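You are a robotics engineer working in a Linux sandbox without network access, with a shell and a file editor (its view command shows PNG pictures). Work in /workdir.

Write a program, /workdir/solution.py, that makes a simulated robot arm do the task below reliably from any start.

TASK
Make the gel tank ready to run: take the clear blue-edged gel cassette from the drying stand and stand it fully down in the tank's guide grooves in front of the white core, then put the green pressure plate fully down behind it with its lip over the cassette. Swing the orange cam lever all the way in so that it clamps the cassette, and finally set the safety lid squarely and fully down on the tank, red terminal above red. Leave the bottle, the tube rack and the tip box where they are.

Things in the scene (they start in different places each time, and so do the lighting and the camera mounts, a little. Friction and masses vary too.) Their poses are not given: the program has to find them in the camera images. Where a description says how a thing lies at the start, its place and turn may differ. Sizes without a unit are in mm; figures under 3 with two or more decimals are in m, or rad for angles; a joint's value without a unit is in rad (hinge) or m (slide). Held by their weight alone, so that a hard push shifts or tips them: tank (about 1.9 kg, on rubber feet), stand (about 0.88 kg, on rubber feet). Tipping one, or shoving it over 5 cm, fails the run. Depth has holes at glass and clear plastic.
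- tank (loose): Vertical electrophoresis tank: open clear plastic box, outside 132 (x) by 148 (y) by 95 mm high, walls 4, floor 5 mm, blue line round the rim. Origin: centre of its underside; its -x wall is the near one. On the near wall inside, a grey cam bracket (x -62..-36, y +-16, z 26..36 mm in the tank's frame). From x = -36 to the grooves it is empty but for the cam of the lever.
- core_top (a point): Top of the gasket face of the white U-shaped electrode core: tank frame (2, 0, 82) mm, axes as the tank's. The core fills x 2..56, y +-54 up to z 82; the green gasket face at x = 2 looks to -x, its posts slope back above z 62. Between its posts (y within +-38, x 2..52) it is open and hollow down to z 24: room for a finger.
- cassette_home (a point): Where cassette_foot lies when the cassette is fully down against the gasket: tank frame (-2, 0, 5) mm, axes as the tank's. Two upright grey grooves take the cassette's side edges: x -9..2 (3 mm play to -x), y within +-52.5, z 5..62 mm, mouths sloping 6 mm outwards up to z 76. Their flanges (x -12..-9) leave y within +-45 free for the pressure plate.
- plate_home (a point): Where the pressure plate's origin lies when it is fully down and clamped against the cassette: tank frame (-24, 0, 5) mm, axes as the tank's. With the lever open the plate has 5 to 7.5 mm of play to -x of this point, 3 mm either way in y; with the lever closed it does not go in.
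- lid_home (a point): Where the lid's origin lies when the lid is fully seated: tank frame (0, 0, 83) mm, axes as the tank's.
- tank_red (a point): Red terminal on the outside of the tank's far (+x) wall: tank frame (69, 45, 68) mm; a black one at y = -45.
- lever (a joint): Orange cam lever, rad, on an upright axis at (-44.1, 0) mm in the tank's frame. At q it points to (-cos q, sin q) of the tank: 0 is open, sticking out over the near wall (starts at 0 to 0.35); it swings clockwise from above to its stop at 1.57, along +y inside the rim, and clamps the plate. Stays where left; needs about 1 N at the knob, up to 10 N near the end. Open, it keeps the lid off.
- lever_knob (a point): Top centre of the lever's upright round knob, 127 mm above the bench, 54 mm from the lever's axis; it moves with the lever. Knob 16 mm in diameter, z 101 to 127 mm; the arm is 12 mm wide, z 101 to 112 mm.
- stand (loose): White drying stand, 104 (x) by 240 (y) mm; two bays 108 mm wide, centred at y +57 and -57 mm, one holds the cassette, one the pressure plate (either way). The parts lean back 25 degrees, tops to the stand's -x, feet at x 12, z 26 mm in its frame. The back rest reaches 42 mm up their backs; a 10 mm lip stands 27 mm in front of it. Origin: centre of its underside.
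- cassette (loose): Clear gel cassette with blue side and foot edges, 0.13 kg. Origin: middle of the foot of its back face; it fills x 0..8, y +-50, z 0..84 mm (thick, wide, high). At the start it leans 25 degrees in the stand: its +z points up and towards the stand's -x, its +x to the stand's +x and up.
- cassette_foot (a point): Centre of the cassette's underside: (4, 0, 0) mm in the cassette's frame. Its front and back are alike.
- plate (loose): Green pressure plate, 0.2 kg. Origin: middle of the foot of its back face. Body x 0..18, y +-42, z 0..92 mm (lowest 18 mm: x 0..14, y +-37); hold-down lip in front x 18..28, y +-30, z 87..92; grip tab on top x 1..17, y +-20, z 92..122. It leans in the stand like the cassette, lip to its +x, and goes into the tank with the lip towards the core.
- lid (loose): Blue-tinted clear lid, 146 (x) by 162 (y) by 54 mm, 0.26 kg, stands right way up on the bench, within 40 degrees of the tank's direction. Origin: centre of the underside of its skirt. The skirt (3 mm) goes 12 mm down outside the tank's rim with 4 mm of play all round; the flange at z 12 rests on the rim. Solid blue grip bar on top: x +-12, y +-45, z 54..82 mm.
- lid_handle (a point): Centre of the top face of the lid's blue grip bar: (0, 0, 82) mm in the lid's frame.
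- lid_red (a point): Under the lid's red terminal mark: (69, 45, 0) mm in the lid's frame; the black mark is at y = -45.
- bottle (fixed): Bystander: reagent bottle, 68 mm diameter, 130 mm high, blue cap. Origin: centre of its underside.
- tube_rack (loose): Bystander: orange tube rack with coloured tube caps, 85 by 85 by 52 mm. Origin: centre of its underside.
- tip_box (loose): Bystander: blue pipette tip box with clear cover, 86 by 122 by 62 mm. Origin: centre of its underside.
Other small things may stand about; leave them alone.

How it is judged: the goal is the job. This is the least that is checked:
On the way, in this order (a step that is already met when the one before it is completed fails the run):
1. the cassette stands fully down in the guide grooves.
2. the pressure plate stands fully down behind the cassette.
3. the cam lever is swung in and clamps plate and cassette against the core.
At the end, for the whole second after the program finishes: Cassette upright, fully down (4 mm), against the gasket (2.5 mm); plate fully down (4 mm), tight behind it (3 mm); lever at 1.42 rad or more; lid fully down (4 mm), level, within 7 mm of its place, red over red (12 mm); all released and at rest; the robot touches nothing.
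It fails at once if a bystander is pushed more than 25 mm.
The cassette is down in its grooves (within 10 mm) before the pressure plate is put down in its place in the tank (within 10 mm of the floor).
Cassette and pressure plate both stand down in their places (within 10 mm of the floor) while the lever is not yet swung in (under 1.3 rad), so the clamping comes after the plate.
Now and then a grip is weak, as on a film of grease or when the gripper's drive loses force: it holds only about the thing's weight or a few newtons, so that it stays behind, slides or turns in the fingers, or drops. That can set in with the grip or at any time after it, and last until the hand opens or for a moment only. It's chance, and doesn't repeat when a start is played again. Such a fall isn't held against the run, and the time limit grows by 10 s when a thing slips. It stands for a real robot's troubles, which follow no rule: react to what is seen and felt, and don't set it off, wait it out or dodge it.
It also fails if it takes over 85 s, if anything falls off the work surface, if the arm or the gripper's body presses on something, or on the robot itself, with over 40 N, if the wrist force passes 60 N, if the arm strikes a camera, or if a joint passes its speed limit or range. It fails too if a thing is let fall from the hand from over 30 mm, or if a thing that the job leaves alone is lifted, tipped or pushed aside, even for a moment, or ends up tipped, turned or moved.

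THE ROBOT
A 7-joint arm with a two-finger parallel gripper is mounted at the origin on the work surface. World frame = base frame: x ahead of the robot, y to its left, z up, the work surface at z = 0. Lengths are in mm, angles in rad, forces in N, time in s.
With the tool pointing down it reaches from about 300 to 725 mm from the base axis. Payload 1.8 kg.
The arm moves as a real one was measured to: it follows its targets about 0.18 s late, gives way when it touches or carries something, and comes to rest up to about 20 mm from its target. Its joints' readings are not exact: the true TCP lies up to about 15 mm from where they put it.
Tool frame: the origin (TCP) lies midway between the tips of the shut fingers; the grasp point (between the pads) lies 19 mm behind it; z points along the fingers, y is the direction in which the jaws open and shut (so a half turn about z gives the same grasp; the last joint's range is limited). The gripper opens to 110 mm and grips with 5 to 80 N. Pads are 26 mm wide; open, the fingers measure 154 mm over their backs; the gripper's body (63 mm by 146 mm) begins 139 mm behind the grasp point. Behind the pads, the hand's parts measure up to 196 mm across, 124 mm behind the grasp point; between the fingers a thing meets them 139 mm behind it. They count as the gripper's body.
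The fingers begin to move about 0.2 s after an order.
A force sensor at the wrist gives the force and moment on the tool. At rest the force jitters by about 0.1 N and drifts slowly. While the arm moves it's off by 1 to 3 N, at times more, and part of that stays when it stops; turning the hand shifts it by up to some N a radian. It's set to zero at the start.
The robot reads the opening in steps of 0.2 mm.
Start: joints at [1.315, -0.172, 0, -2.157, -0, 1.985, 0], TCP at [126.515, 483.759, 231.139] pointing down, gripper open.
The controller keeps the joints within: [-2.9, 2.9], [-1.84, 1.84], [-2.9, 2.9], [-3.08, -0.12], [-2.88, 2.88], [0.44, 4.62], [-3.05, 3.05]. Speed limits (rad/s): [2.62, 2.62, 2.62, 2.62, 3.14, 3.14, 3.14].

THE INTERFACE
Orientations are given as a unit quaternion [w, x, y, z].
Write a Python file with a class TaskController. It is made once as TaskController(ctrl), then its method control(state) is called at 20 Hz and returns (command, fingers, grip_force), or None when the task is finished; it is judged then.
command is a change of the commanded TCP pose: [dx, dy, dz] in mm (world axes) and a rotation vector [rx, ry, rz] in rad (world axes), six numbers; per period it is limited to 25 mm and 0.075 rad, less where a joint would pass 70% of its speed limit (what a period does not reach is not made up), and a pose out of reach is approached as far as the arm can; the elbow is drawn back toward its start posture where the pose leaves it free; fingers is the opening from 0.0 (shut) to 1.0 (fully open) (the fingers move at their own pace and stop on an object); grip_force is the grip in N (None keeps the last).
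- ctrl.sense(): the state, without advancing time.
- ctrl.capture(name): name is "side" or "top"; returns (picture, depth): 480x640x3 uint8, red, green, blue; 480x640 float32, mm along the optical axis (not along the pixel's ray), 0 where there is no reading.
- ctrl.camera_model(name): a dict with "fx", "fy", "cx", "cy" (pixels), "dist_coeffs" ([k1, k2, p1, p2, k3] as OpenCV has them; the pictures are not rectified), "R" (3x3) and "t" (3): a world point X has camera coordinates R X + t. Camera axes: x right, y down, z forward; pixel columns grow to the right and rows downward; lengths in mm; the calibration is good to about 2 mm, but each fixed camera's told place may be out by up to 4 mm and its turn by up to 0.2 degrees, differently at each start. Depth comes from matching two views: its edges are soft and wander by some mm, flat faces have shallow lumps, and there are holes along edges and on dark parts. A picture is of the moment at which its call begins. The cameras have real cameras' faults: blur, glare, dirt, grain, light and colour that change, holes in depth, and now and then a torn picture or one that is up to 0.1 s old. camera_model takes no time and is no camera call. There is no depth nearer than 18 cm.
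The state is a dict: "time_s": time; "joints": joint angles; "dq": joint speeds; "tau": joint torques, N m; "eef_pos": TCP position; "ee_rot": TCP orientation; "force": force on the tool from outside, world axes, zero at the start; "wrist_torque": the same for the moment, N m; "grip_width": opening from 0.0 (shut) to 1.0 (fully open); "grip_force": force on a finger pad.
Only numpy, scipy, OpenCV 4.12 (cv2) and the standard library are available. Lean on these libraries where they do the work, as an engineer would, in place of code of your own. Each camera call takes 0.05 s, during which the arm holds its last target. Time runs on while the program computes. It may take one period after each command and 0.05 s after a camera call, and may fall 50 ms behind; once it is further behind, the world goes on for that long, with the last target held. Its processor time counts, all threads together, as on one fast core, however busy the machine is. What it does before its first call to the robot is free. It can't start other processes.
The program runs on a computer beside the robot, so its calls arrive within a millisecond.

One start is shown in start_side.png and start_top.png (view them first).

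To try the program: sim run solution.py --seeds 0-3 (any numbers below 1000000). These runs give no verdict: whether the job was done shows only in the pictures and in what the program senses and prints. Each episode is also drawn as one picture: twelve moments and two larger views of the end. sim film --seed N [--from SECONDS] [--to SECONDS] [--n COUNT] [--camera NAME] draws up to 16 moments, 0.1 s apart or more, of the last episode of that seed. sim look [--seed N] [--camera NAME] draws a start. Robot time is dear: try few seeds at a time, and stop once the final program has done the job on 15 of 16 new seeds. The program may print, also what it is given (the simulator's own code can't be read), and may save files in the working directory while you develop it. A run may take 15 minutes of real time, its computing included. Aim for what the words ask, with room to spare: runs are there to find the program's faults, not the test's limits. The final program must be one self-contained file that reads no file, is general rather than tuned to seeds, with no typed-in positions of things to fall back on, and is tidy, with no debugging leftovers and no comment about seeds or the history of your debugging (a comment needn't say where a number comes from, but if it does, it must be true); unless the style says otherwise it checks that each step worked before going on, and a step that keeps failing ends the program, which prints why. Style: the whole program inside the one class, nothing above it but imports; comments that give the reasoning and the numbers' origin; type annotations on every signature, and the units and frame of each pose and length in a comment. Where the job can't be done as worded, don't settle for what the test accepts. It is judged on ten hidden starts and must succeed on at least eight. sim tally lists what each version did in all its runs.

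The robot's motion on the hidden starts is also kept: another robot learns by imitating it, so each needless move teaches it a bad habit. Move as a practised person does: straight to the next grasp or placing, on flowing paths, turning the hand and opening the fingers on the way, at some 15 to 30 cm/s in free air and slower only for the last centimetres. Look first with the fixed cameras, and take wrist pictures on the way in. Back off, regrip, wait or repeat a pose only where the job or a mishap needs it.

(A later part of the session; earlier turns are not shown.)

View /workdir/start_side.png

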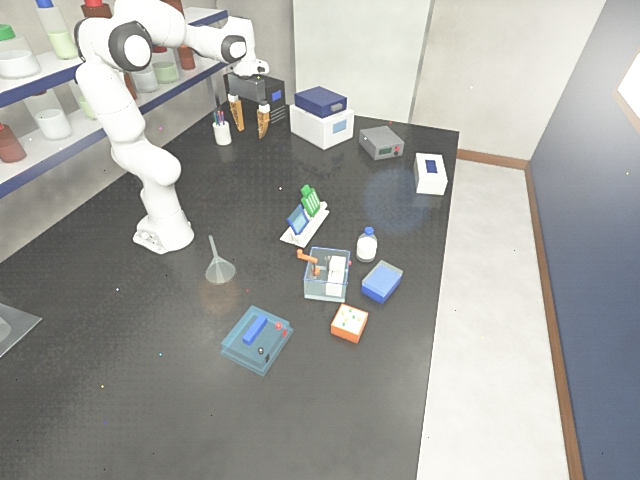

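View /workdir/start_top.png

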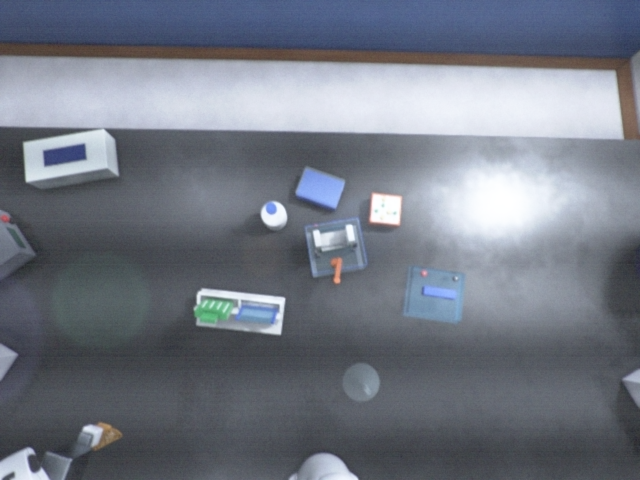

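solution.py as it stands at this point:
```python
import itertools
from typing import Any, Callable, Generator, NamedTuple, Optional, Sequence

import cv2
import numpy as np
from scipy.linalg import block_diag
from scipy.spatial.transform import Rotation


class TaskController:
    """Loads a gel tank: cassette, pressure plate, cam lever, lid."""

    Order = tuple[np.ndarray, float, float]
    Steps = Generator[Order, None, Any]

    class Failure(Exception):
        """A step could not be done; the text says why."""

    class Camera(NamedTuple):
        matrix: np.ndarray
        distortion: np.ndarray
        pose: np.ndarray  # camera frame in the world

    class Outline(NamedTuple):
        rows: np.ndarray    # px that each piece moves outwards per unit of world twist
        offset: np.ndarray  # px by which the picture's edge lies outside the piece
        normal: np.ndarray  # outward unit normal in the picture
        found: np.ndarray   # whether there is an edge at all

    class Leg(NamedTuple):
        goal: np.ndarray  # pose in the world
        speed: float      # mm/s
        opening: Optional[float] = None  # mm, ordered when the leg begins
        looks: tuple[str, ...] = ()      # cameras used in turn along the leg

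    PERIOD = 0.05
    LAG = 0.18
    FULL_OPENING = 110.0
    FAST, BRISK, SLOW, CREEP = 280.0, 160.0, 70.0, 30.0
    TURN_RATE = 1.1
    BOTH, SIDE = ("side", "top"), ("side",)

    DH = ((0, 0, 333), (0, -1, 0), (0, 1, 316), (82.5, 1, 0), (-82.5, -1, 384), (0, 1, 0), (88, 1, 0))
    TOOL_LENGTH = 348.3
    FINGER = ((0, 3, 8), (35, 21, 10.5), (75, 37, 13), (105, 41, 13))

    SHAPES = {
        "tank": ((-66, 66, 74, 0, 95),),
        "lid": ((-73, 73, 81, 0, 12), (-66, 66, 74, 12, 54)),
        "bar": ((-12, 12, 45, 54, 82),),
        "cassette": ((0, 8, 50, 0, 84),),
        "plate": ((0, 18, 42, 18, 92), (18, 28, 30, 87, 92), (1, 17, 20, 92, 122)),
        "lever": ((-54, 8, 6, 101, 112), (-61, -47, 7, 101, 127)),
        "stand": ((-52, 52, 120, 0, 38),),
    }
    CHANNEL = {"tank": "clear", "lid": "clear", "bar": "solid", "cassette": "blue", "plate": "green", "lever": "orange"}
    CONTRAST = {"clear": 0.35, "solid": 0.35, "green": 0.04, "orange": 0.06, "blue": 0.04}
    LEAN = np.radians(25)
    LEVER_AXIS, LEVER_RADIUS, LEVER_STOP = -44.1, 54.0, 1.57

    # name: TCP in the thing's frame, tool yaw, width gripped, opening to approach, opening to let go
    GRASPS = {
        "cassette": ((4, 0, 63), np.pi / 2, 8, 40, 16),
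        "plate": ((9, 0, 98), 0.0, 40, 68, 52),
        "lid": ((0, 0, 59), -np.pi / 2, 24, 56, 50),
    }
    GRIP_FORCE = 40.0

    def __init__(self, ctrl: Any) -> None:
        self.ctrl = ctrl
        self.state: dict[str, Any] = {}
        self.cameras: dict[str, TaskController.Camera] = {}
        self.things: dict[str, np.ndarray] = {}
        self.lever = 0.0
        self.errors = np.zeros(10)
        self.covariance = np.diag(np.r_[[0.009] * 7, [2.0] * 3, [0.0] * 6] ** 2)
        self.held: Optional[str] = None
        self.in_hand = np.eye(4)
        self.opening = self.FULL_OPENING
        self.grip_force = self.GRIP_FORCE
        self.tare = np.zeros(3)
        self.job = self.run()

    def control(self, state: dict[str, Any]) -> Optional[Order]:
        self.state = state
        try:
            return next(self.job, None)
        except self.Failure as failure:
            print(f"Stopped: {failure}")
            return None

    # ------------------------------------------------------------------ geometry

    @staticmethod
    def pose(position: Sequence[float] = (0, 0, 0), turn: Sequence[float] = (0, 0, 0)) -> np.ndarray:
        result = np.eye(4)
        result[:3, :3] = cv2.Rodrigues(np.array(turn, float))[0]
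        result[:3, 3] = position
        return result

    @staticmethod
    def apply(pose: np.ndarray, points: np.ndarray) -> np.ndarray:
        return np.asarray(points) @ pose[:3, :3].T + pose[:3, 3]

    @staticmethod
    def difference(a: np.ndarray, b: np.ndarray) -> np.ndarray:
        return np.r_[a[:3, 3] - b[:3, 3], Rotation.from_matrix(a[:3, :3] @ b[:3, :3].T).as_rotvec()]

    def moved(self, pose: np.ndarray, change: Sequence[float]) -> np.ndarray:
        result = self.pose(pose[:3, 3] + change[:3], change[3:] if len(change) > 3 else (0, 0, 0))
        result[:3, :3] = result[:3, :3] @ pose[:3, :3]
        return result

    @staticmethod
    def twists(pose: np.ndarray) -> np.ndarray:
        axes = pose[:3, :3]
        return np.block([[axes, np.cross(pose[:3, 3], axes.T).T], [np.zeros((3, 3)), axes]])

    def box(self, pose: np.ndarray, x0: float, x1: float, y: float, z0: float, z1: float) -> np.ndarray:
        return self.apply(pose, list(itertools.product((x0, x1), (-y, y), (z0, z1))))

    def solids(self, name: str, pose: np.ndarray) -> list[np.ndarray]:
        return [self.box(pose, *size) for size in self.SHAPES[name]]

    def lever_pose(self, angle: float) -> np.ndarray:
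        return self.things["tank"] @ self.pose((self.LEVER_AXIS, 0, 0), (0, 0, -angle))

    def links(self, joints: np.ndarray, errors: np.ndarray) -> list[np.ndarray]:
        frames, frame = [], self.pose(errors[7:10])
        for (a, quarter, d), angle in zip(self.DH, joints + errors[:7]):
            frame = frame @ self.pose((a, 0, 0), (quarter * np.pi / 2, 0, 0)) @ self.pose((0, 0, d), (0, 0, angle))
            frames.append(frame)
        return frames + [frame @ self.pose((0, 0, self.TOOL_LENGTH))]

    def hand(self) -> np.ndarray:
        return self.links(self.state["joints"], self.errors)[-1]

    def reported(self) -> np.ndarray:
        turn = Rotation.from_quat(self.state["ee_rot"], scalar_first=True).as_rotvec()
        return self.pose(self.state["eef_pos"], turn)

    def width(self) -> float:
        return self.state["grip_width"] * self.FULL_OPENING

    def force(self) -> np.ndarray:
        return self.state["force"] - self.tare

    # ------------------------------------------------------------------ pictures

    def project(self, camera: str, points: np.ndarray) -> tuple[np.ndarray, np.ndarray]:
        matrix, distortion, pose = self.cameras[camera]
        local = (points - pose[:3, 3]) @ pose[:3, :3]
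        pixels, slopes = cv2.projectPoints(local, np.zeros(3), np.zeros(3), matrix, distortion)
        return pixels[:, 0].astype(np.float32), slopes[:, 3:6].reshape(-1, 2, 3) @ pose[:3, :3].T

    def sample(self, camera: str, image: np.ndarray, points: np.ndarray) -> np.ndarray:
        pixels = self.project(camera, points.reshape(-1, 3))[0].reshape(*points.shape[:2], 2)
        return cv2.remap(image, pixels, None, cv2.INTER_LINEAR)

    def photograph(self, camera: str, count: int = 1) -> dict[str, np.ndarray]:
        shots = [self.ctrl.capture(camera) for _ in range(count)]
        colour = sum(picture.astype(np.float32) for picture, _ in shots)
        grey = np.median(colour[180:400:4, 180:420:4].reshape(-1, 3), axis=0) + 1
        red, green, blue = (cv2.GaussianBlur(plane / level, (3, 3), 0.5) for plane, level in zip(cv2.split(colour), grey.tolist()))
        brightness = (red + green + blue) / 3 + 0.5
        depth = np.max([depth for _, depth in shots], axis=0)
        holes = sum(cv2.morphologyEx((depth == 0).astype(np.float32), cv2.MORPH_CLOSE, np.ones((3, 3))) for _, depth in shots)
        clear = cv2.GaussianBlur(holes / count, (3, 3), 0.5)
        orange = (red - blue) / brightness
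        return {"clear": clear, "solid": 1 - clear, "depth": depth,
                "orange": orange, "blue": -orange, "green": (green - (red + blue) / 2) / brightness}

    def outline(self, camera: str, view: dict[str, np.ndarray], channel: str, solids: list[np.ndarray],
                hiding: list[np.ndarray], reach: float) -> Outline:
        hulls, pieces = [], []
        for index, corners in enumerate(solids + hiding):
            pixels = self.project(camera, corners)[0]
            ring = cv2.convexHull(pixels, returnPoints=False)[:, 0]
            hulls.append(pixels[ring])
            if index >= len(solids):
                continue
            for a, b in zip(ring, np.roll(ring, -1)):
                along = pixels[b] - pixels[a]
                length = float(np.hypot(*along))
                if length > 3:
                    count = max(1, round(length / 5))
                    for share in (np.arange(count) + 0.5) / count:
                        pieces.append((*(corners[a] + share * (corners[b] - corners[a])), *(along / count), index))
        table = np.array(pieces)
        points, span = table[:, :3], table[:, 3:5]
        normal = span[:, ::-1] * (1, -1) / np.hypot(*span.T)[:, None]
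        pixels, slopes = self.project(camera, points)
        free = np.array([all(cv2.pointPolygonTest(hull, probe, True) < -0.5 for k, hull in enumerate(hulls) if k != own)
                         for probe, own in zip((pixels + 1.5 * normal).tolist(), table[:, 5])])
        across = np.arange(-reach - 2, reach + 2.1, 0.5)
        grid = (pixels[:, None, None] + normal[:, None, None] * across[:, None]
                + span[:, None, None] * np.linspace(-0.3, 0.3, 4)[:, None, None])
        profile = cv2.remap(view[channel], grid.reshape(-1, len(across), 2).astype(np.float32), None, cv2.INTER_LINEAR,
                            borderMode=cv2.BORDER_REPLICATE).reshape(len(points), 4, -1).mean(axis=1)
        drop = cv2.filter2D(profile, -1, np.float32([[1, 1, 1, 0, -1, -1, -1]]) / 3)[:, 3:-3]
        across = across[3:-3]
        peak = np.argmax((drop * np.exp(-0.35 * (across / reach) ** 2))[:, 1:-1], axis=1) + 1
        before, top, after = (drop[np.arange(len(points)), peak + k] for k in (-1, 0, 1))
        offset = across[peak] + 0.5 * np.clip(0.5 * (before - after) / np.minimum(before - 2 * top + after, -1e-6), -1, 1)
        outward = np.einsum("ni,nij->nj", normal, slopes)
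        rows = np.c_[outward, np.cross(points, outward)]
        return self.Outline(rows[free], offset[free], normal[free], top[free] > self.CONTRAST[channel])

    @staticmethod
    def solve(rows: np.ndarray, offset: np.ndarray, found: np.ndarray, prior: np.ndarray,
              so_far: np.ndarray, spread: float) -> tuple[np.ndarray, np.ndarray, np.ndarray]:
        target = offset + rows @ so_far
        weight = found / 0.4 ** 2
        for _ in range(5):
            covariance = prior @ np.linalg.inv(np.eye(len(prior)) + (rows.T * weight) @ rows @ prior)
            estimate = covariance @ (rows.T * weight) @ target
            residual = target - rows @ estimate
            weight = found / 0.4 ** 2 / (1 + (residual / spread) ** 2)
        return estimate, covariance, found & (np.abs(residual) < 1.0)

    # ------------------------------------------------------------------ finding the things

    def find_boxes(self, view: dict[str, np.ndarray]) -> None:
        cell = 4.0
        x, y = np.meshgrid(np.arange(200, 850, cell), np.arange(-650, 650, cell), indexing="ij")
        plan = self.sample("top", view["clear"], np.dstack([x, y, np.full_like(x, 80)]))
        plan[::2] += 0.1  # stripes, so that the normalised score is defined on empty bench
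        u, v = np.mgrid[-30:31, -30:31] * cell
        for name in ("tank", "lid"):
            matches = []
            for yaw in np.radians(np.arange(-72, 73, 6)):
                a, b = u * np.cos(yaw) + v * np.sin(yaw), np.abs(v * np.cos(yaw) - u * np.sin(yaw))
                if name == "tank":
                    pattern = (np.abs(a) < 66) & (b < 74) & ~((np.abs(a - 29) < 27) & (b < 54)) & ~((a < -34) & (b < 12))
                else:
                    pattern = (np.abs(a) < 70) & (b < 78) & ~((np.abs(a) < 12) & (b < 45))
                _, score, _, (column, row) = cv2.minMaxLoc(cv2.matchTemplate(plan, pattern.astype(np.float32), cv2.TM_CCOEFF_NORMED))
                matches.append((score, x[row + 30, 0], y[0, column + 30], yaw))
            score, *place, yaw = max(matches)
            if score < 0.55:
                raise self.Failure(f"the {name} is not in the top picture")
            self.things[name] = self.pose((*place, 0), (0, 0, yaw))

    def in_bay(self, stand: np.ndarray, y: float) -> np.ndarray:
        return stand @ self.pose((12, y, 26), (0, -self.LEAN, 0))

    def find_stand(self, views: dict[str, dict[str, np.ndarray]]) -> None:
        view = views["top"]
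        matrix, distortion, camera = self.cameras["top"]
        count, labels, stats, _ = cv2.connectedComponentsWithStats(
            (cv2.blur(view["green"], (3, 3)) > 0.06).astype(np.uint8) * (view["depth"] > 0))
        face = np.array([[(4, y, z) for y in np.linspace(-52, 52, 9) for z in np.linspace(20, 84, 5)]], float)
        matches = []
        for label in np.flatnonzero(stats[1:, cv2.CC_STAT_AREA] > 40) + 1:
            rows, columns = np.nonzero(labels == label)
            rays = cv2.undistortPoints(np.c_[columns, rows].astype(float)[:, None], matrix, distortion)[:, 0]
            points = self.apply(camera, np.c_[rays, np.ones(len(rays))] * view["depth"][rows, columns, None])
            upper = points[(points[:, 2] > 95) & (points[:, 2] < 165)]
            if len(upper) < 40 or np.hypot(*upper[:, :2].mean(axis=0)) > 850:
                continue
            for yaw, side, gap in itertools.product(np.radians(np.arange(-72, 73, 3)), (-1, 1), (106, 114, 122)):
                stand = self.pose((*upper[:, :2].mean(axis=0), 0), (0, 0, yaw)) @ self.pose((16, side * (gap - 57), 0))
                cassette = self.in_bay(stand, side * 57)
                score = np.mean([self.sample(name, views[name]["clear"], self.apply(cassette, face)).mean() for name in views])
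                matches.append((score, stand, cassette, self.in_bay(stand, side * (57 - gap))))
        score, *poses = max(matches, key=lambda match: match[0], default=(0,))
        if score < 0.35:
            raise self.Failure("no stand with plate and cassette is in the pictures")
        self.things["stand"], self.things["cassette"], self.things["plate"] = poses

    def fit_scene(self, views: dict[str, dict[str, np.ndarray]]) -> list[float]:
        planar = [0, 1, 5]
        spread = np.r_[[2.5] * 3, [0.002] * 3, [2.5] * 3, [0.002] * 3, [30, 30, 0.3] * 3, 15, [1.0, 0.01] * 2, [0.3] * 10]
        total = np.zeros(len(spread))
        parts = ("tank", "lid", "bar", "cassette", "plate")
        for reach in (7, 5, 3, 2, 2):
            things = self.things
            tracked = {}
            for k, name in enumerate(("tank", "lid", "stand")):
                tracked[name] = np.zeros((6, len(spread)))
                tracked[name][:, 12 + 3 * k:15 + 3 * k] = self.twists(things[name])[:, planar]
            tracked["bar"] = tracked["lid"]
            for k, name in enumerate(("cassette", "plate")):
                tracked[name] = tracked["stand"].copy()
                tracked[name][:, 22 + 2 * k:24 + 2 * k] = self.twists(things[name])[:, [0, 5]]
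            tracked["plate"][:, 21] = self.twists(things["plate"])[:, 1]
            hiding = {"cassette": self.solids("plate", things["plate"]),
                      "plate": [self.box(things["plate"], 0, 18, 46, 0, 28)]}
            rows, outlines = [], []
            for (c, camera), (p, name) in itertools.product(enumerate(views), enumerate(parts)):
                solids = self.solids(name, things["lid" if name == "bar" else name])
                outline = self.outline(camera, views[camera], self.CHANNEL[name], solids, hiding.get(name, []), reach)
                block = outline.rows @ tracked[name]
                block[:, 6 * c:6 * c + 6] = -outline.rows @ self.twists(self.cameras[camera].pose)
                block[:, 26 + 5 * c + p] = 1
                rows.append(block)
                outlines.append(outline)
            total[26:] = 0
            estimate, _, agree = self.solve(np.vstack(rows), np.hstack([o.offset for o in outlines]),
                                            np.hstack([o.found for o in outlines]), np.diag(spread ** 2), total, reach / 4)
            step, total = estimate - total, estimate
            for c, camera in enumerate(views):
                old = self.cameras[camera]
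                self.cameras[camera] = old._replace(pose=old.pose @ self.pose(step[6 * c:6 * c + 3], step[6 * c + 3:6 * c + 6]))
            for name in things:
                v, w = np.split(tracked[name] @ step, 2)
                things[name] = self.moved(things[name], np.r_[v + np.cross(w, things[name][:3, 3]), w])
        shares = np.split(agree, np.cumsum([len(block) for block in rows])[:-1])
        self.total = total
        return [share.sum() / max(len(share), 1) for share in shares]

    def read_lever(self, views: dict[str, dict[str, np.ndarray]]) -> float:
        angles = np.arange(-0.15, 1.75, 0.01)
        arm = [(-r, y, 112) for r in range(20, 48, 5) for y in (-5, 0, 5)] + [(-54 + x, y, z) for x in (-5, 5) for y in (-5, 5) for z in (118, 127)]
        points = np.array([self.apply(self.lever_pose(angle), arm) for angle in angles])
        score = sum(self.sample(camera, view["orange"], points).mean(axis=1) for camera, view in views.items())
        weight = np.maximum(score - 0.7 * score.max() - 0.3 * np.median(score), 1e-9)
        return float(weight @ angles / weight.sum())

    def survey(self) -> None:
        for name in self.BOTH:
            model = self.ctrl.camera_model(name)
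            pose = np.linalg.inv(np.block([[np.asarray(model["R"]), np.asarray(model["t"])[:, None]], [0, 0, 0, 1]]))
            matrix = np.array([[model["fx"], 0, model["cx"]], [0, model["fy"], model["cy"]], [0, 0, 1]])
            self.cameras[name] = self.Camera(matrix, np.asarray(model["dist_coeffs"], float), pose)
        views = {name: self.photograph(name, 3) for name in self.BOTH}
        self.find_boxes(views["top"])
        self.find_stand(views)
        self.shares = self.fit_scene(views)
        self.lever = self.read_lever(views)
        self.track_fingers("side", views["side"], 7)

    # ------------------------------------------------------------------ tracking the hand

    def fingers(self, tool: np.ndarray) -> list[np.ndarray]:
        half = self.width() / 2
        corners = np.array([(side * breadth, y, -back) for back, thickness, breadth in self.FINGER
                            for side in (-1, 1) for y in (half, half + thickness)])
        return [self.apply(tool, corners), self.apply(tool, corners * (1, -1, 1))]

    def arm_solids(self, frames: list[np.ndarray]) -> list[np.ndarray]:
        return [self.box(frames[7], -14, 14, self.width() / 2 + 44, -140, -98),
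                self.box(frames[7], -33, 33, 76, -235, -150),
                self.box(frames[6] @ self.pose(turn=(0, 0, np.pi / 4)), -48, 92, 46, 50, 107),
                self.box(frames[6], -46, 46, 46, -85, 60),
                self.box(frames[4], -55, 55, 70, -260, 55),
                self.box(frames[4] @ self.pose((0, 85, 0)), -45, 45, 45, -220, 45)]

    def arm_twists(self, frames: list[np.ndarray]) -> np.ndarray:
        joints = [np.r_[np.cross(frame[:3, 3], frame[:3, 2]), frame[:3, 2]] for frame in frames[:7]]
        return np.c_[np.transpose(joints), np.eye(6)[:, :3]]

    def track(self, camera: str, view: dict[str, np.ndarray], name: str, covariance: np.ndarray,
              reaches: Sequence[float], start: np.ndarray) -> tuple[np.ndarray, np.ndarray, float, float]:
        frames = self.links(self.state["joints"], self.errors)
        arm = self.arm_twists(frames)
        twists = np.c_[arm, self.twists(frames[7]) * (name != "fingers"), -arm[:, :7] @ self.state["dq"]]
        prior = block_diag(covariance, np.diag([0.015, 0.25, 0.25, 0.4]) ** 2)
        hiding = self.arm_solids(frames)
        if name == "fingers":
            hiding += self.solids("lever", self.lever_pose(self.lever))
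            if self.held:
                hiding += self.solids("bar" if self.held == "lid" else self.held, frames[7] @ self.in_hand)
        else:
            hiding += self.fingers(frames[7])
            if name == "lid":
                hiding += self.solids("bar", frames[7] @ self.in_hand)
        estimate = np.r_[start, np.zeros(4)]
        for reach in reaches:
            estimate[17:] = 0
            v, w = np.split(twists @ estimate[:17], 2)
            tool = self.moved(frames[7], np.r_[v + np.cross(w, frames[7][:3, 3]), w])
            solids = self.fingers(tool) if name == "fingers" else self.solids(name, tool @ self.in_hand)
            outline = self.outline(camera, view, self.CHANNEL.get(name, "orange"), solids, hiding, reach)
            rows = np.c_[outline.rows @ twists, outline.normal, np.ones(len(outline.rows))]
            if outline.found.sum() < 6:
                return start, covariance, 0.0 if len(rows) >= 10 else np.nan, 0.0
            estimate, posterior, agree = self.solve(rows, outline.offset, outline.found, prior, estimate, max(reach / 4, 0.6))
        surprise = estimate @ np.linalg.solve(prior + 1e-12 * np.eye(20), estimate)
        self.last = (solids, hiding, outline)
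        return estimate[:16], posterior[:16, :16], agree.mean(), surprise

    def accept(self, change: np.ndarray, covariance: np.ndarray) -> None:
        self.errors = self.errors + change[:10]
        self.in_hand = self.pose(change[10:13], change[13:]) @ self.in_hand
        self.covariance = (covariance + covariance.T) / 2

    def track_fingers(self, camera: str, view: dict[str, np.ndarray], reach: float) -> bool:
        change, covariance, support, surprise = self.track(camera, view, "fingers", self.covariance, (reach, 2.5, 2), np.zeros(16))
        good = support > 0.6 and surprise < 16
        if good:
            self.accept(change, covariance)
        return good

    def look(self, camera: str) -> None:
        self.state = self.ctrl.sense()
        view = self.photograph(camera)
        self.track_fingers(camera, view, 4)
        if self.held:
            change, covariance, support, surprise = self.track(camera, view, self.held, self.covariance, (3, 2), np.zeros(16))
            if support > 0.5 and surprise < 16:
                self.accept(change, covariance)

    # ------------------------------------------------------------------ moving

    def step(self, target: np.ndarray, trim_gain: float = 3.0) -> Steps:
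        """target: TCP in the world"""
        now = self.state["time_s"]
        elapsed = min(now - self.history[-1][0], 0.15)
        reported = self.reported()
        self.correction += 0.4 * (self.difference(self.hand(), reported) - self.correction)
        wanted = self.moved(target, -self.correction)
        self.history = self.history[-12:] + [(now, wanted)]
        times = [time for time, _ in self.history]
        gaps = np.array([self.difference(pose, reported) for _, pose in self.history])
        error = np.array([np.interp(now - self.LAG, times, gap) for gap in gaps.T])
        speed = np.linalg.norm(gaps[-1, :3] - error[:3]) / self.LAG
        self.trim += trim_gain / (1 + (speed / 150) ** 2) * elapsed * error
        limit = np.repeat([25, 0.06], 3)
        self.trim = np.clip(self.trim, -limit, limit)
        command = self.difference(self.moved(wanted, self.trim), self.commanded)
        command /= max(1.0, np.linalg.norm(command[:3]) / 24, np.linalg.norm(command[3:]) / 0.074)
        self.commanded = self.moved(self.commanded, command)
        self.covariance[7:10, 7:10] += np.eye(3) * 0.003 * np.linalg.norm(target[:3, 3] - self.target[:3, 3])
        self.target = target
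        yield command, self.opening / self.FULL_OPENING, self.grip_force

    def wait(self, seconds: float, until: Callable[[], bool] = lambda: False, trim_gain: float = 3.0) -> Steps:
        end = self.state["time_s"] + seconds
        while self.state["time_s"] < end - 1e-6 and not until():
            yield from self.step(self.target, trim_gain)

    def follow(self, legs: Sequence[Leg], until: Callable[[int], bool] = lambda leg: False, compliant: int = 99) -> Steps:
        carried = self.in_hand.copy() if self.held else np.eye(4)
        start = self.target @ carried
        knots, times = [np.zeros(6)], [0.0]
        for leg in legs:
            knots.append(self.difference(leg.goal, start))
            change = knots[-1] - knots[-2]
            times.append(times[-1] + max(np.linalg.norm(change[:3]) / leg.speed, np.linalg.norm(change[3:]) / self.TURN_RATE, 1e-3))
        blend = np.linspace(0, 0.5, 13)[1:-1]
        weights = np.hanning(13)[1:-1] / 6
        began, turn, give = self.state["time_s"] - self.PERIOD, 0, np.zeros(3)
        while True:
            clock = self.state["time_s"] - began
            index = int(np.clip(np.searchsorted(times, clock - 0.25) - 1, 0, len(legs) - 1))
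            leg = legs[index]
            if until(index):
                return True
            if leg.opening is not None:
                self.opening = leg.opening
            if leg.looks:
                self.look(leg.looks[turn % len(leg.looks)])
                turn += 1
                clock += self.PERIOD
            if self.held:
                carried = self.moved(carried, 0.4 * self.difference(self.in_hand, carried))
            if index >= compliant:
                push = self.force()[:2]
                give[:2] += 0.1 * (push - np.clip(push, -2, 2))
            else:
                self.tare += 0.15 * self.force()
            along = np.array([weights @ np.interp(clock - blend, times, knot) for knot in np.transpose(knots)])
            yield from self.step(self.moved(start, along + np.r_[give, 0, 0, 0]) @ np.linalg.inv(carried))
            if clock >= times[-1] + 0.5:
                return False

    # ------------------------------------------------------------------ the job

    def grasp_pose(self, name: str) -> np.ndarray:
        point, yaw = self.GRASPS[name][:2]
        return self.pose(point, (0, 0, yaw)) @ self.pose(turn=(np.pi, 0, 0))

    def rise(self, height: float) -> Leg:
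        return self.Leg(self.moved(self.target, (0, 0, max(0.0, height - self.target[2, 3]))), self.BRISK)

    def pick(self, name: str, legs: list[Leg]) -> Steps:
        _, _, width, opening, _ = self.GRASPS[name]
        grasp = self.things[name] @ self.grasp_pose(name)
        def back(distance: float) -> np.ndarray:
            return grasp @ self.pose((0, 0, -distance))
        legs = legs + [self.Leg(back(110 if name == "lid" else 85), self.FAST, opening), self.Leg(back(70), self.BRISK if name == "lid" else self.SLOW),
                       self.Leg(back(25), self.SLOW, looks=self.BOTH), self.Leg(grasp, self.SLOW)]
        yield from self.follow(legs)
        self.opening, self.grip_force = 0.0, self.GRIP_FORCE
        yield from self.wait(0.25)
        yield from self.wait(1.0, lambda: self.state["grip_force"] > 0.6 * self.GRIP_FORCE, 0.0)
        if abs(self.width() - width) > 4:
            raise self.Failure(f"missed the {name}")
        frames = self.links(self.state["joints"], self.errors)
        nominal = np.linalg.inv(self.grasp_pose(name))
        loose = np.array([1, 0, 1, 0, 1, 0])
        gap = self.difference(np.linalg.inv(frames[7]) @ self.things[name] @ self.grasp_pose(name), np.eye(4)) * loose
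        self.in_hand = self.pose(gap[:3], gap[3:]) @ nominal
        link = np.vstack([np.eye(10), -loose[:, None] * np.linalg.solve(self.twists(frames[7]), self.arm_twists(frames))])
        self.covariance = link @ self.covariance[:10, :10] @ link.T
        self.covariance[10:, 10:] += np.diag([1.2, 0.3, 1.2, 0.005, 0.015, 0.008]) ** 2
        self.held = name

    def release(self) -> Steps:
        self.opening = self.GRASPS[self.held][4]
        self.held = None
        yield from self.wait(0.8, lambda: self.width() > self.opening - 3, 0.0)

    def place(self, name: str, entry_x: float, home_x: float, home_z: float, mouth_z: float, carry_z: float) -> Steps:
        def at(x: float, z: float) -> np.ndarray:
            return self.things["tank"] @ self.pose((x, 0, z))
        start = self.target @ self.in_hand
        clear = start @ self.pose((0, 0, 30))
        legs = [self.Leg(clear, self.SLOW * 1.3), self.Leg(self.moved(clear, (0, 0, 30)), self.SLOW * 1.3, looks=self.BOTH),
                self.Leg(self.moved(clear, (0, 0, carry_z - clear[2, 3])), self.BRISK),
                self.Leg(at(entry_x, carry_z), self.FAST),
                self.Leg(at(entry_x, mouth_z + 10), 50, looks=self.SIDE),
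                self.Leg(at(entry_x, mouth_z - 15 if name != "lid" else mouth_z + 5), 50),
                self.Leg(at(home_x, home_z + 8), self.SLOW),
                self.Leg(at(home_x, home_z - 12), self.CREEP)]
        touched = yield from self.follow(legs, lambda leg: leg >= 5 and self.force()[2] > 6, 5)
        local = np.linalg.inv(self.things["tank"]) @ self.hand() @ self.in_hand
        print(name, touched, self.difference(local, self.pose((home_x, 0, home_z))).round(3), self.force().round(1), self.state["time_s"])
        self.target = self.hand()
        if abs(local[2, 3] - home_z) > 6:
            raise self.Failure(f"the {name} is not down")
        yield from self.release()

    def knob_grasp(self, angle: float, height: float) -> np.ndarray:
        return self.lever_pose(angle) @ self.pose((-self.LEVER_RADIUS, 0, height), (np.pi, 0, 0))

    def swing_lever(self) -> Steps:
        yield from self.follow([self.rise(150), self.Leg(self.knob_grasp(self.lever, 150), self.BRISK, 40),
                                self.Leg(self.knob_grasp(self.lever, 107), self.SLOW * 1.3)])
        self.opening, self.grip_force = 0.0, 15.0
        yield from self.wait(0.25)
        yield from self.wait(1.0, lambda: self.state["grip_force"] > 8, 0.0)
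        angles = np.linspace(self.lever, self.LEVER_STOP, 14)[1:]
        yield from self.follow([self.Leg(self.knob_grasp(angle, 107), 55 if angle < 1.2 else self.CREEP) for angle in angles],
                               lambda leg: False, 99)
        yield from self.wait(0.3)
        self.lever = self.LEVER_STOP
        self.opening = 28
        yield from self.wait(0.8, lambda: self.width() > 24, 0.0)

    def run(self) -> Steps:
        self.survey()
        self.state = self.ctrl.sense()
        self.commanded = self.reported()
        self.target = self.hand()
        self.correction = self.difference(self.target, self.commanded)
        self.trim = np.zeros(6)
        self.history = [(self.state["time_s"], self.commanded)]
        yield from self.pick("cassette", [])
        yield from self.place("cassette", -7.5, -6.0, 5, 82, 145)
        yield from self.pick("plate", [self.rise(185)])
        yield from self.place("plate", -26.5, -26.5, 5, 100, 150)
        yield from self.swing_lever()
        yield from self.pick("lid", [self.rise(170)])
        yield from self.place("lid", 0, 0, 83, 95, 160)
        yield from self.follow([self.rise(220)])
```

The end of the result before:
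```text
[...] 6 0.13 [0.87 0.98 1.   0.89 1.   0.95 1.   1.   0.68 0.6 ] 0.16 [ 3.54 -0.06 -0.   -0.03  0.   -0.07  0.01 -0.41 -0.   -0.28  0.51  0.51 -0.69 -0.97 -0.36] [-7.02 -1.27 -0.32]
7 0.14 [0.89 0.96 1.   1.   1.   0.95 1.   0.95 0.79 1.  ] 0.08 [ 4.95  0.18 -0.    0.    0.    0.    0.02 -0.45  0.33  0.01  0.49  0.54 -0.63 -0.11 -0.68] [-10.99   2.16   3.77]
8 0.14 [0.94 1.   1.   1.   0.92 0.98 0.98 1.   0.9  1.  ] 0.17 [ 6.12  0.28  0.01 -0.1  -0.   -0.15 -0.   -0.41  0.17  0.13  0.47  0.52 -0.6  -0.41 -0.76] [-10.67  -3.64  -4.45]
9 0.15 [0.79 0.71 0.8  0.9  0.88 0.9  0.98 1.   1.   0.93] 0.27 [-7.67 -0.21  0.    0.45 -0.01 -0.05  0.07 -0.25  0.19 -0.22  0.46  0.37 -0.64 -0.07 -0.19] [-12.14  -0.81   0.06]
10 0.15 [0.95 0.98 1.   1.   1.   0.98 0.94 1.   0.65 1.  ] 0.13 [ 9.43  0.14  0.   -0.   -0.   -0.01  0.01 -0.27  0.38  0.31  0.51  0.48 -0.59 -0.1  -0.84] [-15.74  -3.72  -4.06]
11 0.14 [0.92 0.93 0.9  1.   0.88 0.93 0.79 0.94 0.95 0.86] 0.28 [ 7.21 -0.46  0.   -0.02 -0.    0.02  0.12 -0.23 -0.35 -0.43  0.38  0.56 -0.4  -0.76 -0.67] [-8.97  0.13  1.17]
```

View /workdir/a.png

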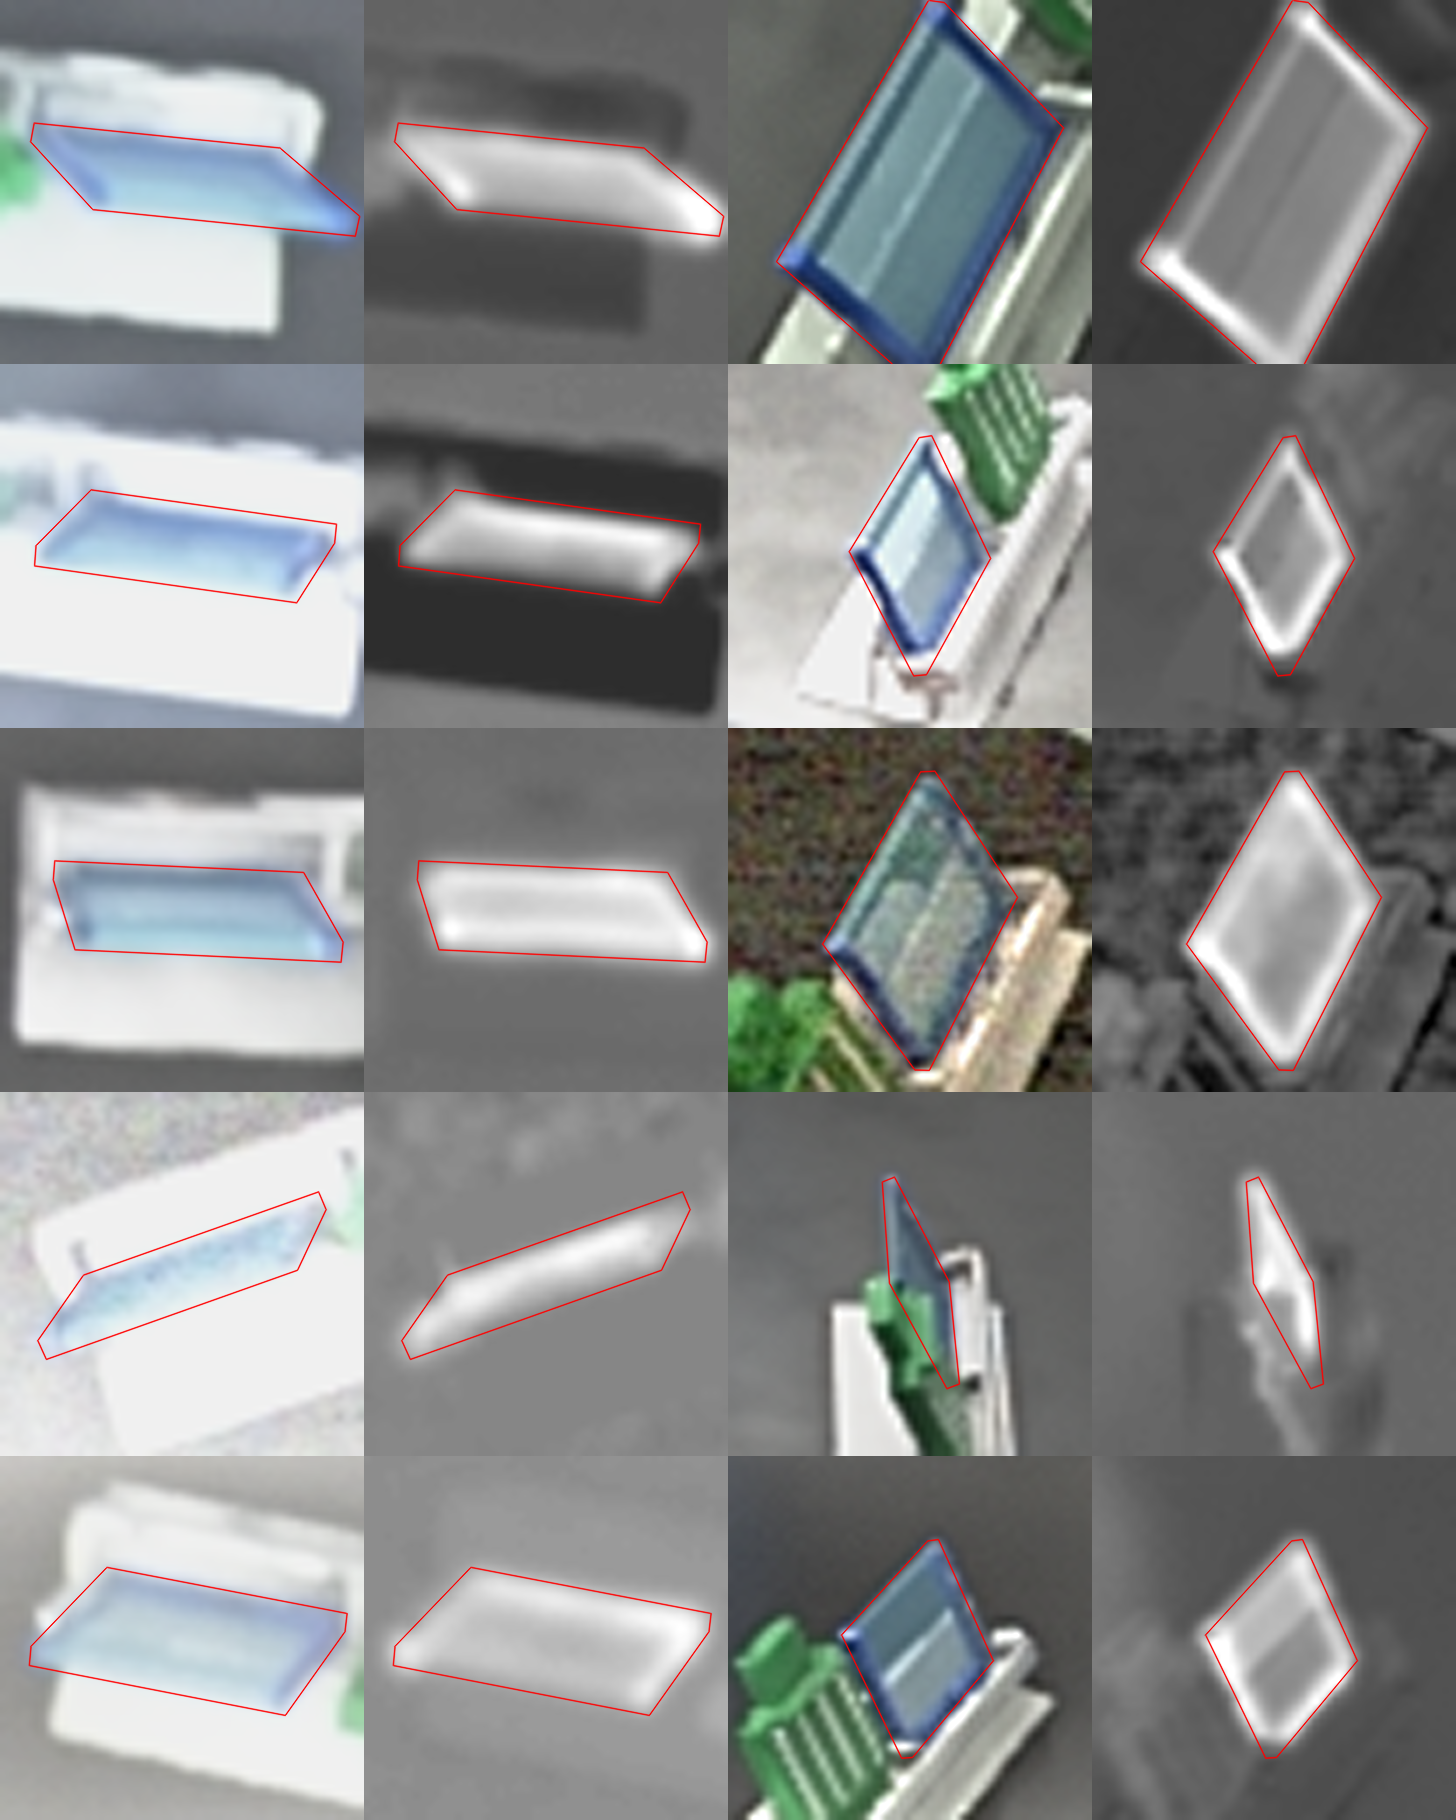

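```bash
cd /workdir; python3 - <<'E'
s=open('solution.py').read()
s=s.replace('''[0.3] * 10]''','''[0.3] * 14]''').replace('''parts = ("tank", "lid", "bar", "cassette", "plate")''','''parts = (("tank", "clear"), ("lid", "clear"), ("bar", "solid"), *((name, self.COLOUR[name]) for name in ("tank", "lid", "cassette", "plate")))''')
s=s.replace("(p, name) in itertools","(p, (name, channel)) in itertools").replace("views[camera], self.CHANNEL[name], solids","views[camera], channel, solids").replace("26 + 5 * c","26 + 7 * c")
s=s.replace('''CHANNEL = {"tank": "clear", "lid": "clear", "bar": "solid", "cassette": "blue", "plate": "green", "lever": "orange"}''','''COLOUR = {"tank": "blue", "lid": "blue", "cassette": "blue", "plate": "green", "fingers": "orange"}''').replace('self.CHANNEL.get(name, "orange")','self.COLOUR[name]')
open('solution.py','w').write(s)
E
OMP_NUM_THREADS=1 python3 t3.py | cut -c1-200
cat > go.sh <<'E'
cat solution.py devtail.py > dev.py; sim run dev.py --seeds $1
E
sh go.sh 0-1
```

```text
0 0.16 [0.94 0.96 0.8  0.42 0.93 1.   1.   0.91 0.89 0.95 0.81 0.94 0.95 0.85] 0.06 [-9.01 -0.58 -0.   -0.13 -0.   -0.07  0.11 -0.29  0.55  0.03 -0.44 -0.57  0.35  0.34 -0.62  1.82  0.1  -0.7  -0.56] 
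1 0.14 [0.76 0.71 0.9  0.68 0.89 1.   0.94 0.98 0.98 0.95 0.77 0.96 0.9  1.  ] 0.04 [-8.16 -0.32  0.   -0.22 -0.    0.05  0.1  -0.17  0.88  0.33  0.01 -0.6   0.34  0.31 -0.5   2.23  0.94 -0.2  -0.67] 
2 0.14 [0.95 1.   1.   0.19 1.   0.94 0.75 0.95 1.   1.   0.86 0.93 0.95 0.67] -0.03 [12.14 -0.64 -0.    0.35  0.01 -0.13 -0.03 -0.44  0.68 -0.22 -0.41 -0.35  0.46  0.4  -0.61  2.05  0.43 -0.92 -0.52]
3 0.15 [0.75 0.67 0.9  0.31 0.8  1.   0.88 0.98 1.   1.   0.83 1.   1.   1.  ] 0.01 [ 2.2  -0.48 -0.    0.33 -0.   -0.09  0.05 -0.27  0.8   0.17  0.05 -0.28  0.34  0.33 -0.67  1.69 -0.11 -0.32 -0.54] 
4 0.14 [0.82 1.   0.7  0.87 0.93 1.   0.81 0.95 1.   1.   0.93 0.96 0.89 1.  ] 0.05 [ 1.7  -0.66  0.    0.18 -0.    0.05  0.1  -0.12  0.47  0.47 -0.04 -0.22  0.38  0.44 -0.62  1.75  0.26 -0.09 -0.14] 
5 0.15 [0.75 0.66 0.8  0.81 0.9  1.   1.   0.95 0.98 0.94 0.81 1.   1.   0.92] 0.09 [-9.05 -0.4  -0.    0.16 -0.    0.08  0.06 -0.28  0.45  0.57  0.11 -0.29  0.25  0.3  -0.71  1.83  1.07 -0.21 -0.74] 
6 0.15 [0.87 1.   1.   0.29 1.   0.89 1.   0.95 1.   0.95 0.67 0.95 0.63 0.6 ] 0.17 [ 3.54  0.01 -0.   -0.1   0.   -0.07  0.02 -0.39  0.41 -0.12  0.08 -0.27  0.43  0.47 -0.68  1.68  0.37 -0.91 -0.3 ] 
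7 0.15 [0.89 0.98 1.   0.89 0.81 1.   1.   0.98 0.98 0.95 0.71 0.91 0.8  1.  ] 0.07 [ 5.51  0.09 -0.    0.04  0.   -0.04 -0.04 -0.46  1.09  0.48  0.33 -0.02  0.38  0.41 -0.66  2.18  1.24 -0.13 -0.65] 
8 0.15 [0.94 1.   1.   0.78 1.   1.   0.92 0.98 1.   1.   0.95 1.   0.95 1.  ] 0.18 [ 6.43  0.15  0.01 -0.05 -0.   -0.19 -0.04 -0.42  0.81  0.35  0.16  0.13  0.42  0.46 -0.6   1.77  0.32 -0.43 -0.75] 
9 0.16 [0.79 0.71 0.7  0.79 0.79 0.9  0.88 0.93 0.95 1.   0.76 1.   1.   0.93] 0.24 [-7.43 -0.42 -0.    0.28 -0.01 -0.07 -0.01 -0.18  1.09  0.5   0.18 -0.28  0.39  0.34 -0.65  1.18  0.17 -0.08 -0.21] 
10 0.17 [0.95 0.98 1.   0.9  0.98 1.   1.   0.98 0.9  1.   0.   0.12 0.65 0.85] 0.12 [ 9.2  -0.05  0.01 -0.2  -0.   -0.06 -0.06 -0.28  0.8   0.28  0.35  0.23  0.5   0.49 -0.6   0.06  0.77 -0.21 -0.76]
11 0.16 [0.92 0.93 0.9  0.67 0.97 1.   0.88 0.93 0.81 0.94 0.79 0.98 0.95 0.71] 0.27 [ 6.91 -0.82  0.   -0.14 -0.   -0.01  0.12 -0.19  0.58  0.17 -0.37 -0.45  0.28  0.46 -0.41  1.85  0.59 -0.8  -0.53]
seed 0: ran (21.37 s, 0.27 s of it while the program computed)
  peaks (forces smoothed over 0.04 s; joint_speed as a share of its limit): {'wrist_N': 8.39, 'joint_speed': 0.38}
  printed:
    cassette True [-2.428e+00  5.580e-01 -5.900e+00 -1.000e-03  8.000e-03  2.000e-03] [-3.9  0.9  6.2] 10.65
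    plate True [-2.901e+00 -4.075e+00  4.466e+01 -4.000e-03 -1.000e-02 -2.000e-03] [-2.2 -0.6  9.3] 19.95
    Stopped: the plate is not down
    tag 266285 t=19.9
seed 1: ran (23.26 s, 0.21 s of it while the program computed)
  peaks (forces smoothed over 0.04 s; joint_speed as a share of its limit): {'wrist_N': 8.64, 'joint_speed': 0.31}
  printed:
    cassette True [-0.148  0.401 -1.022 -0.002  0.004  0.003] [-3.2 -0.7 10.3] 12.0583
    plate True [-3.1130e+00 -2.2550e+00  4.5274e+01 -6.0000e-03 -1.0000e-02 -3.0000e-03] [-0.5 -0.8 12.7] 21.9083
    Stopped: the plate is not down
    tag 486377 t=21.9
seed 0 drawn, picture: /workdir/pics/film_18_0.png
seed 1 drawn, picture: /workdir/pics/film_18_1.png
2 run
```

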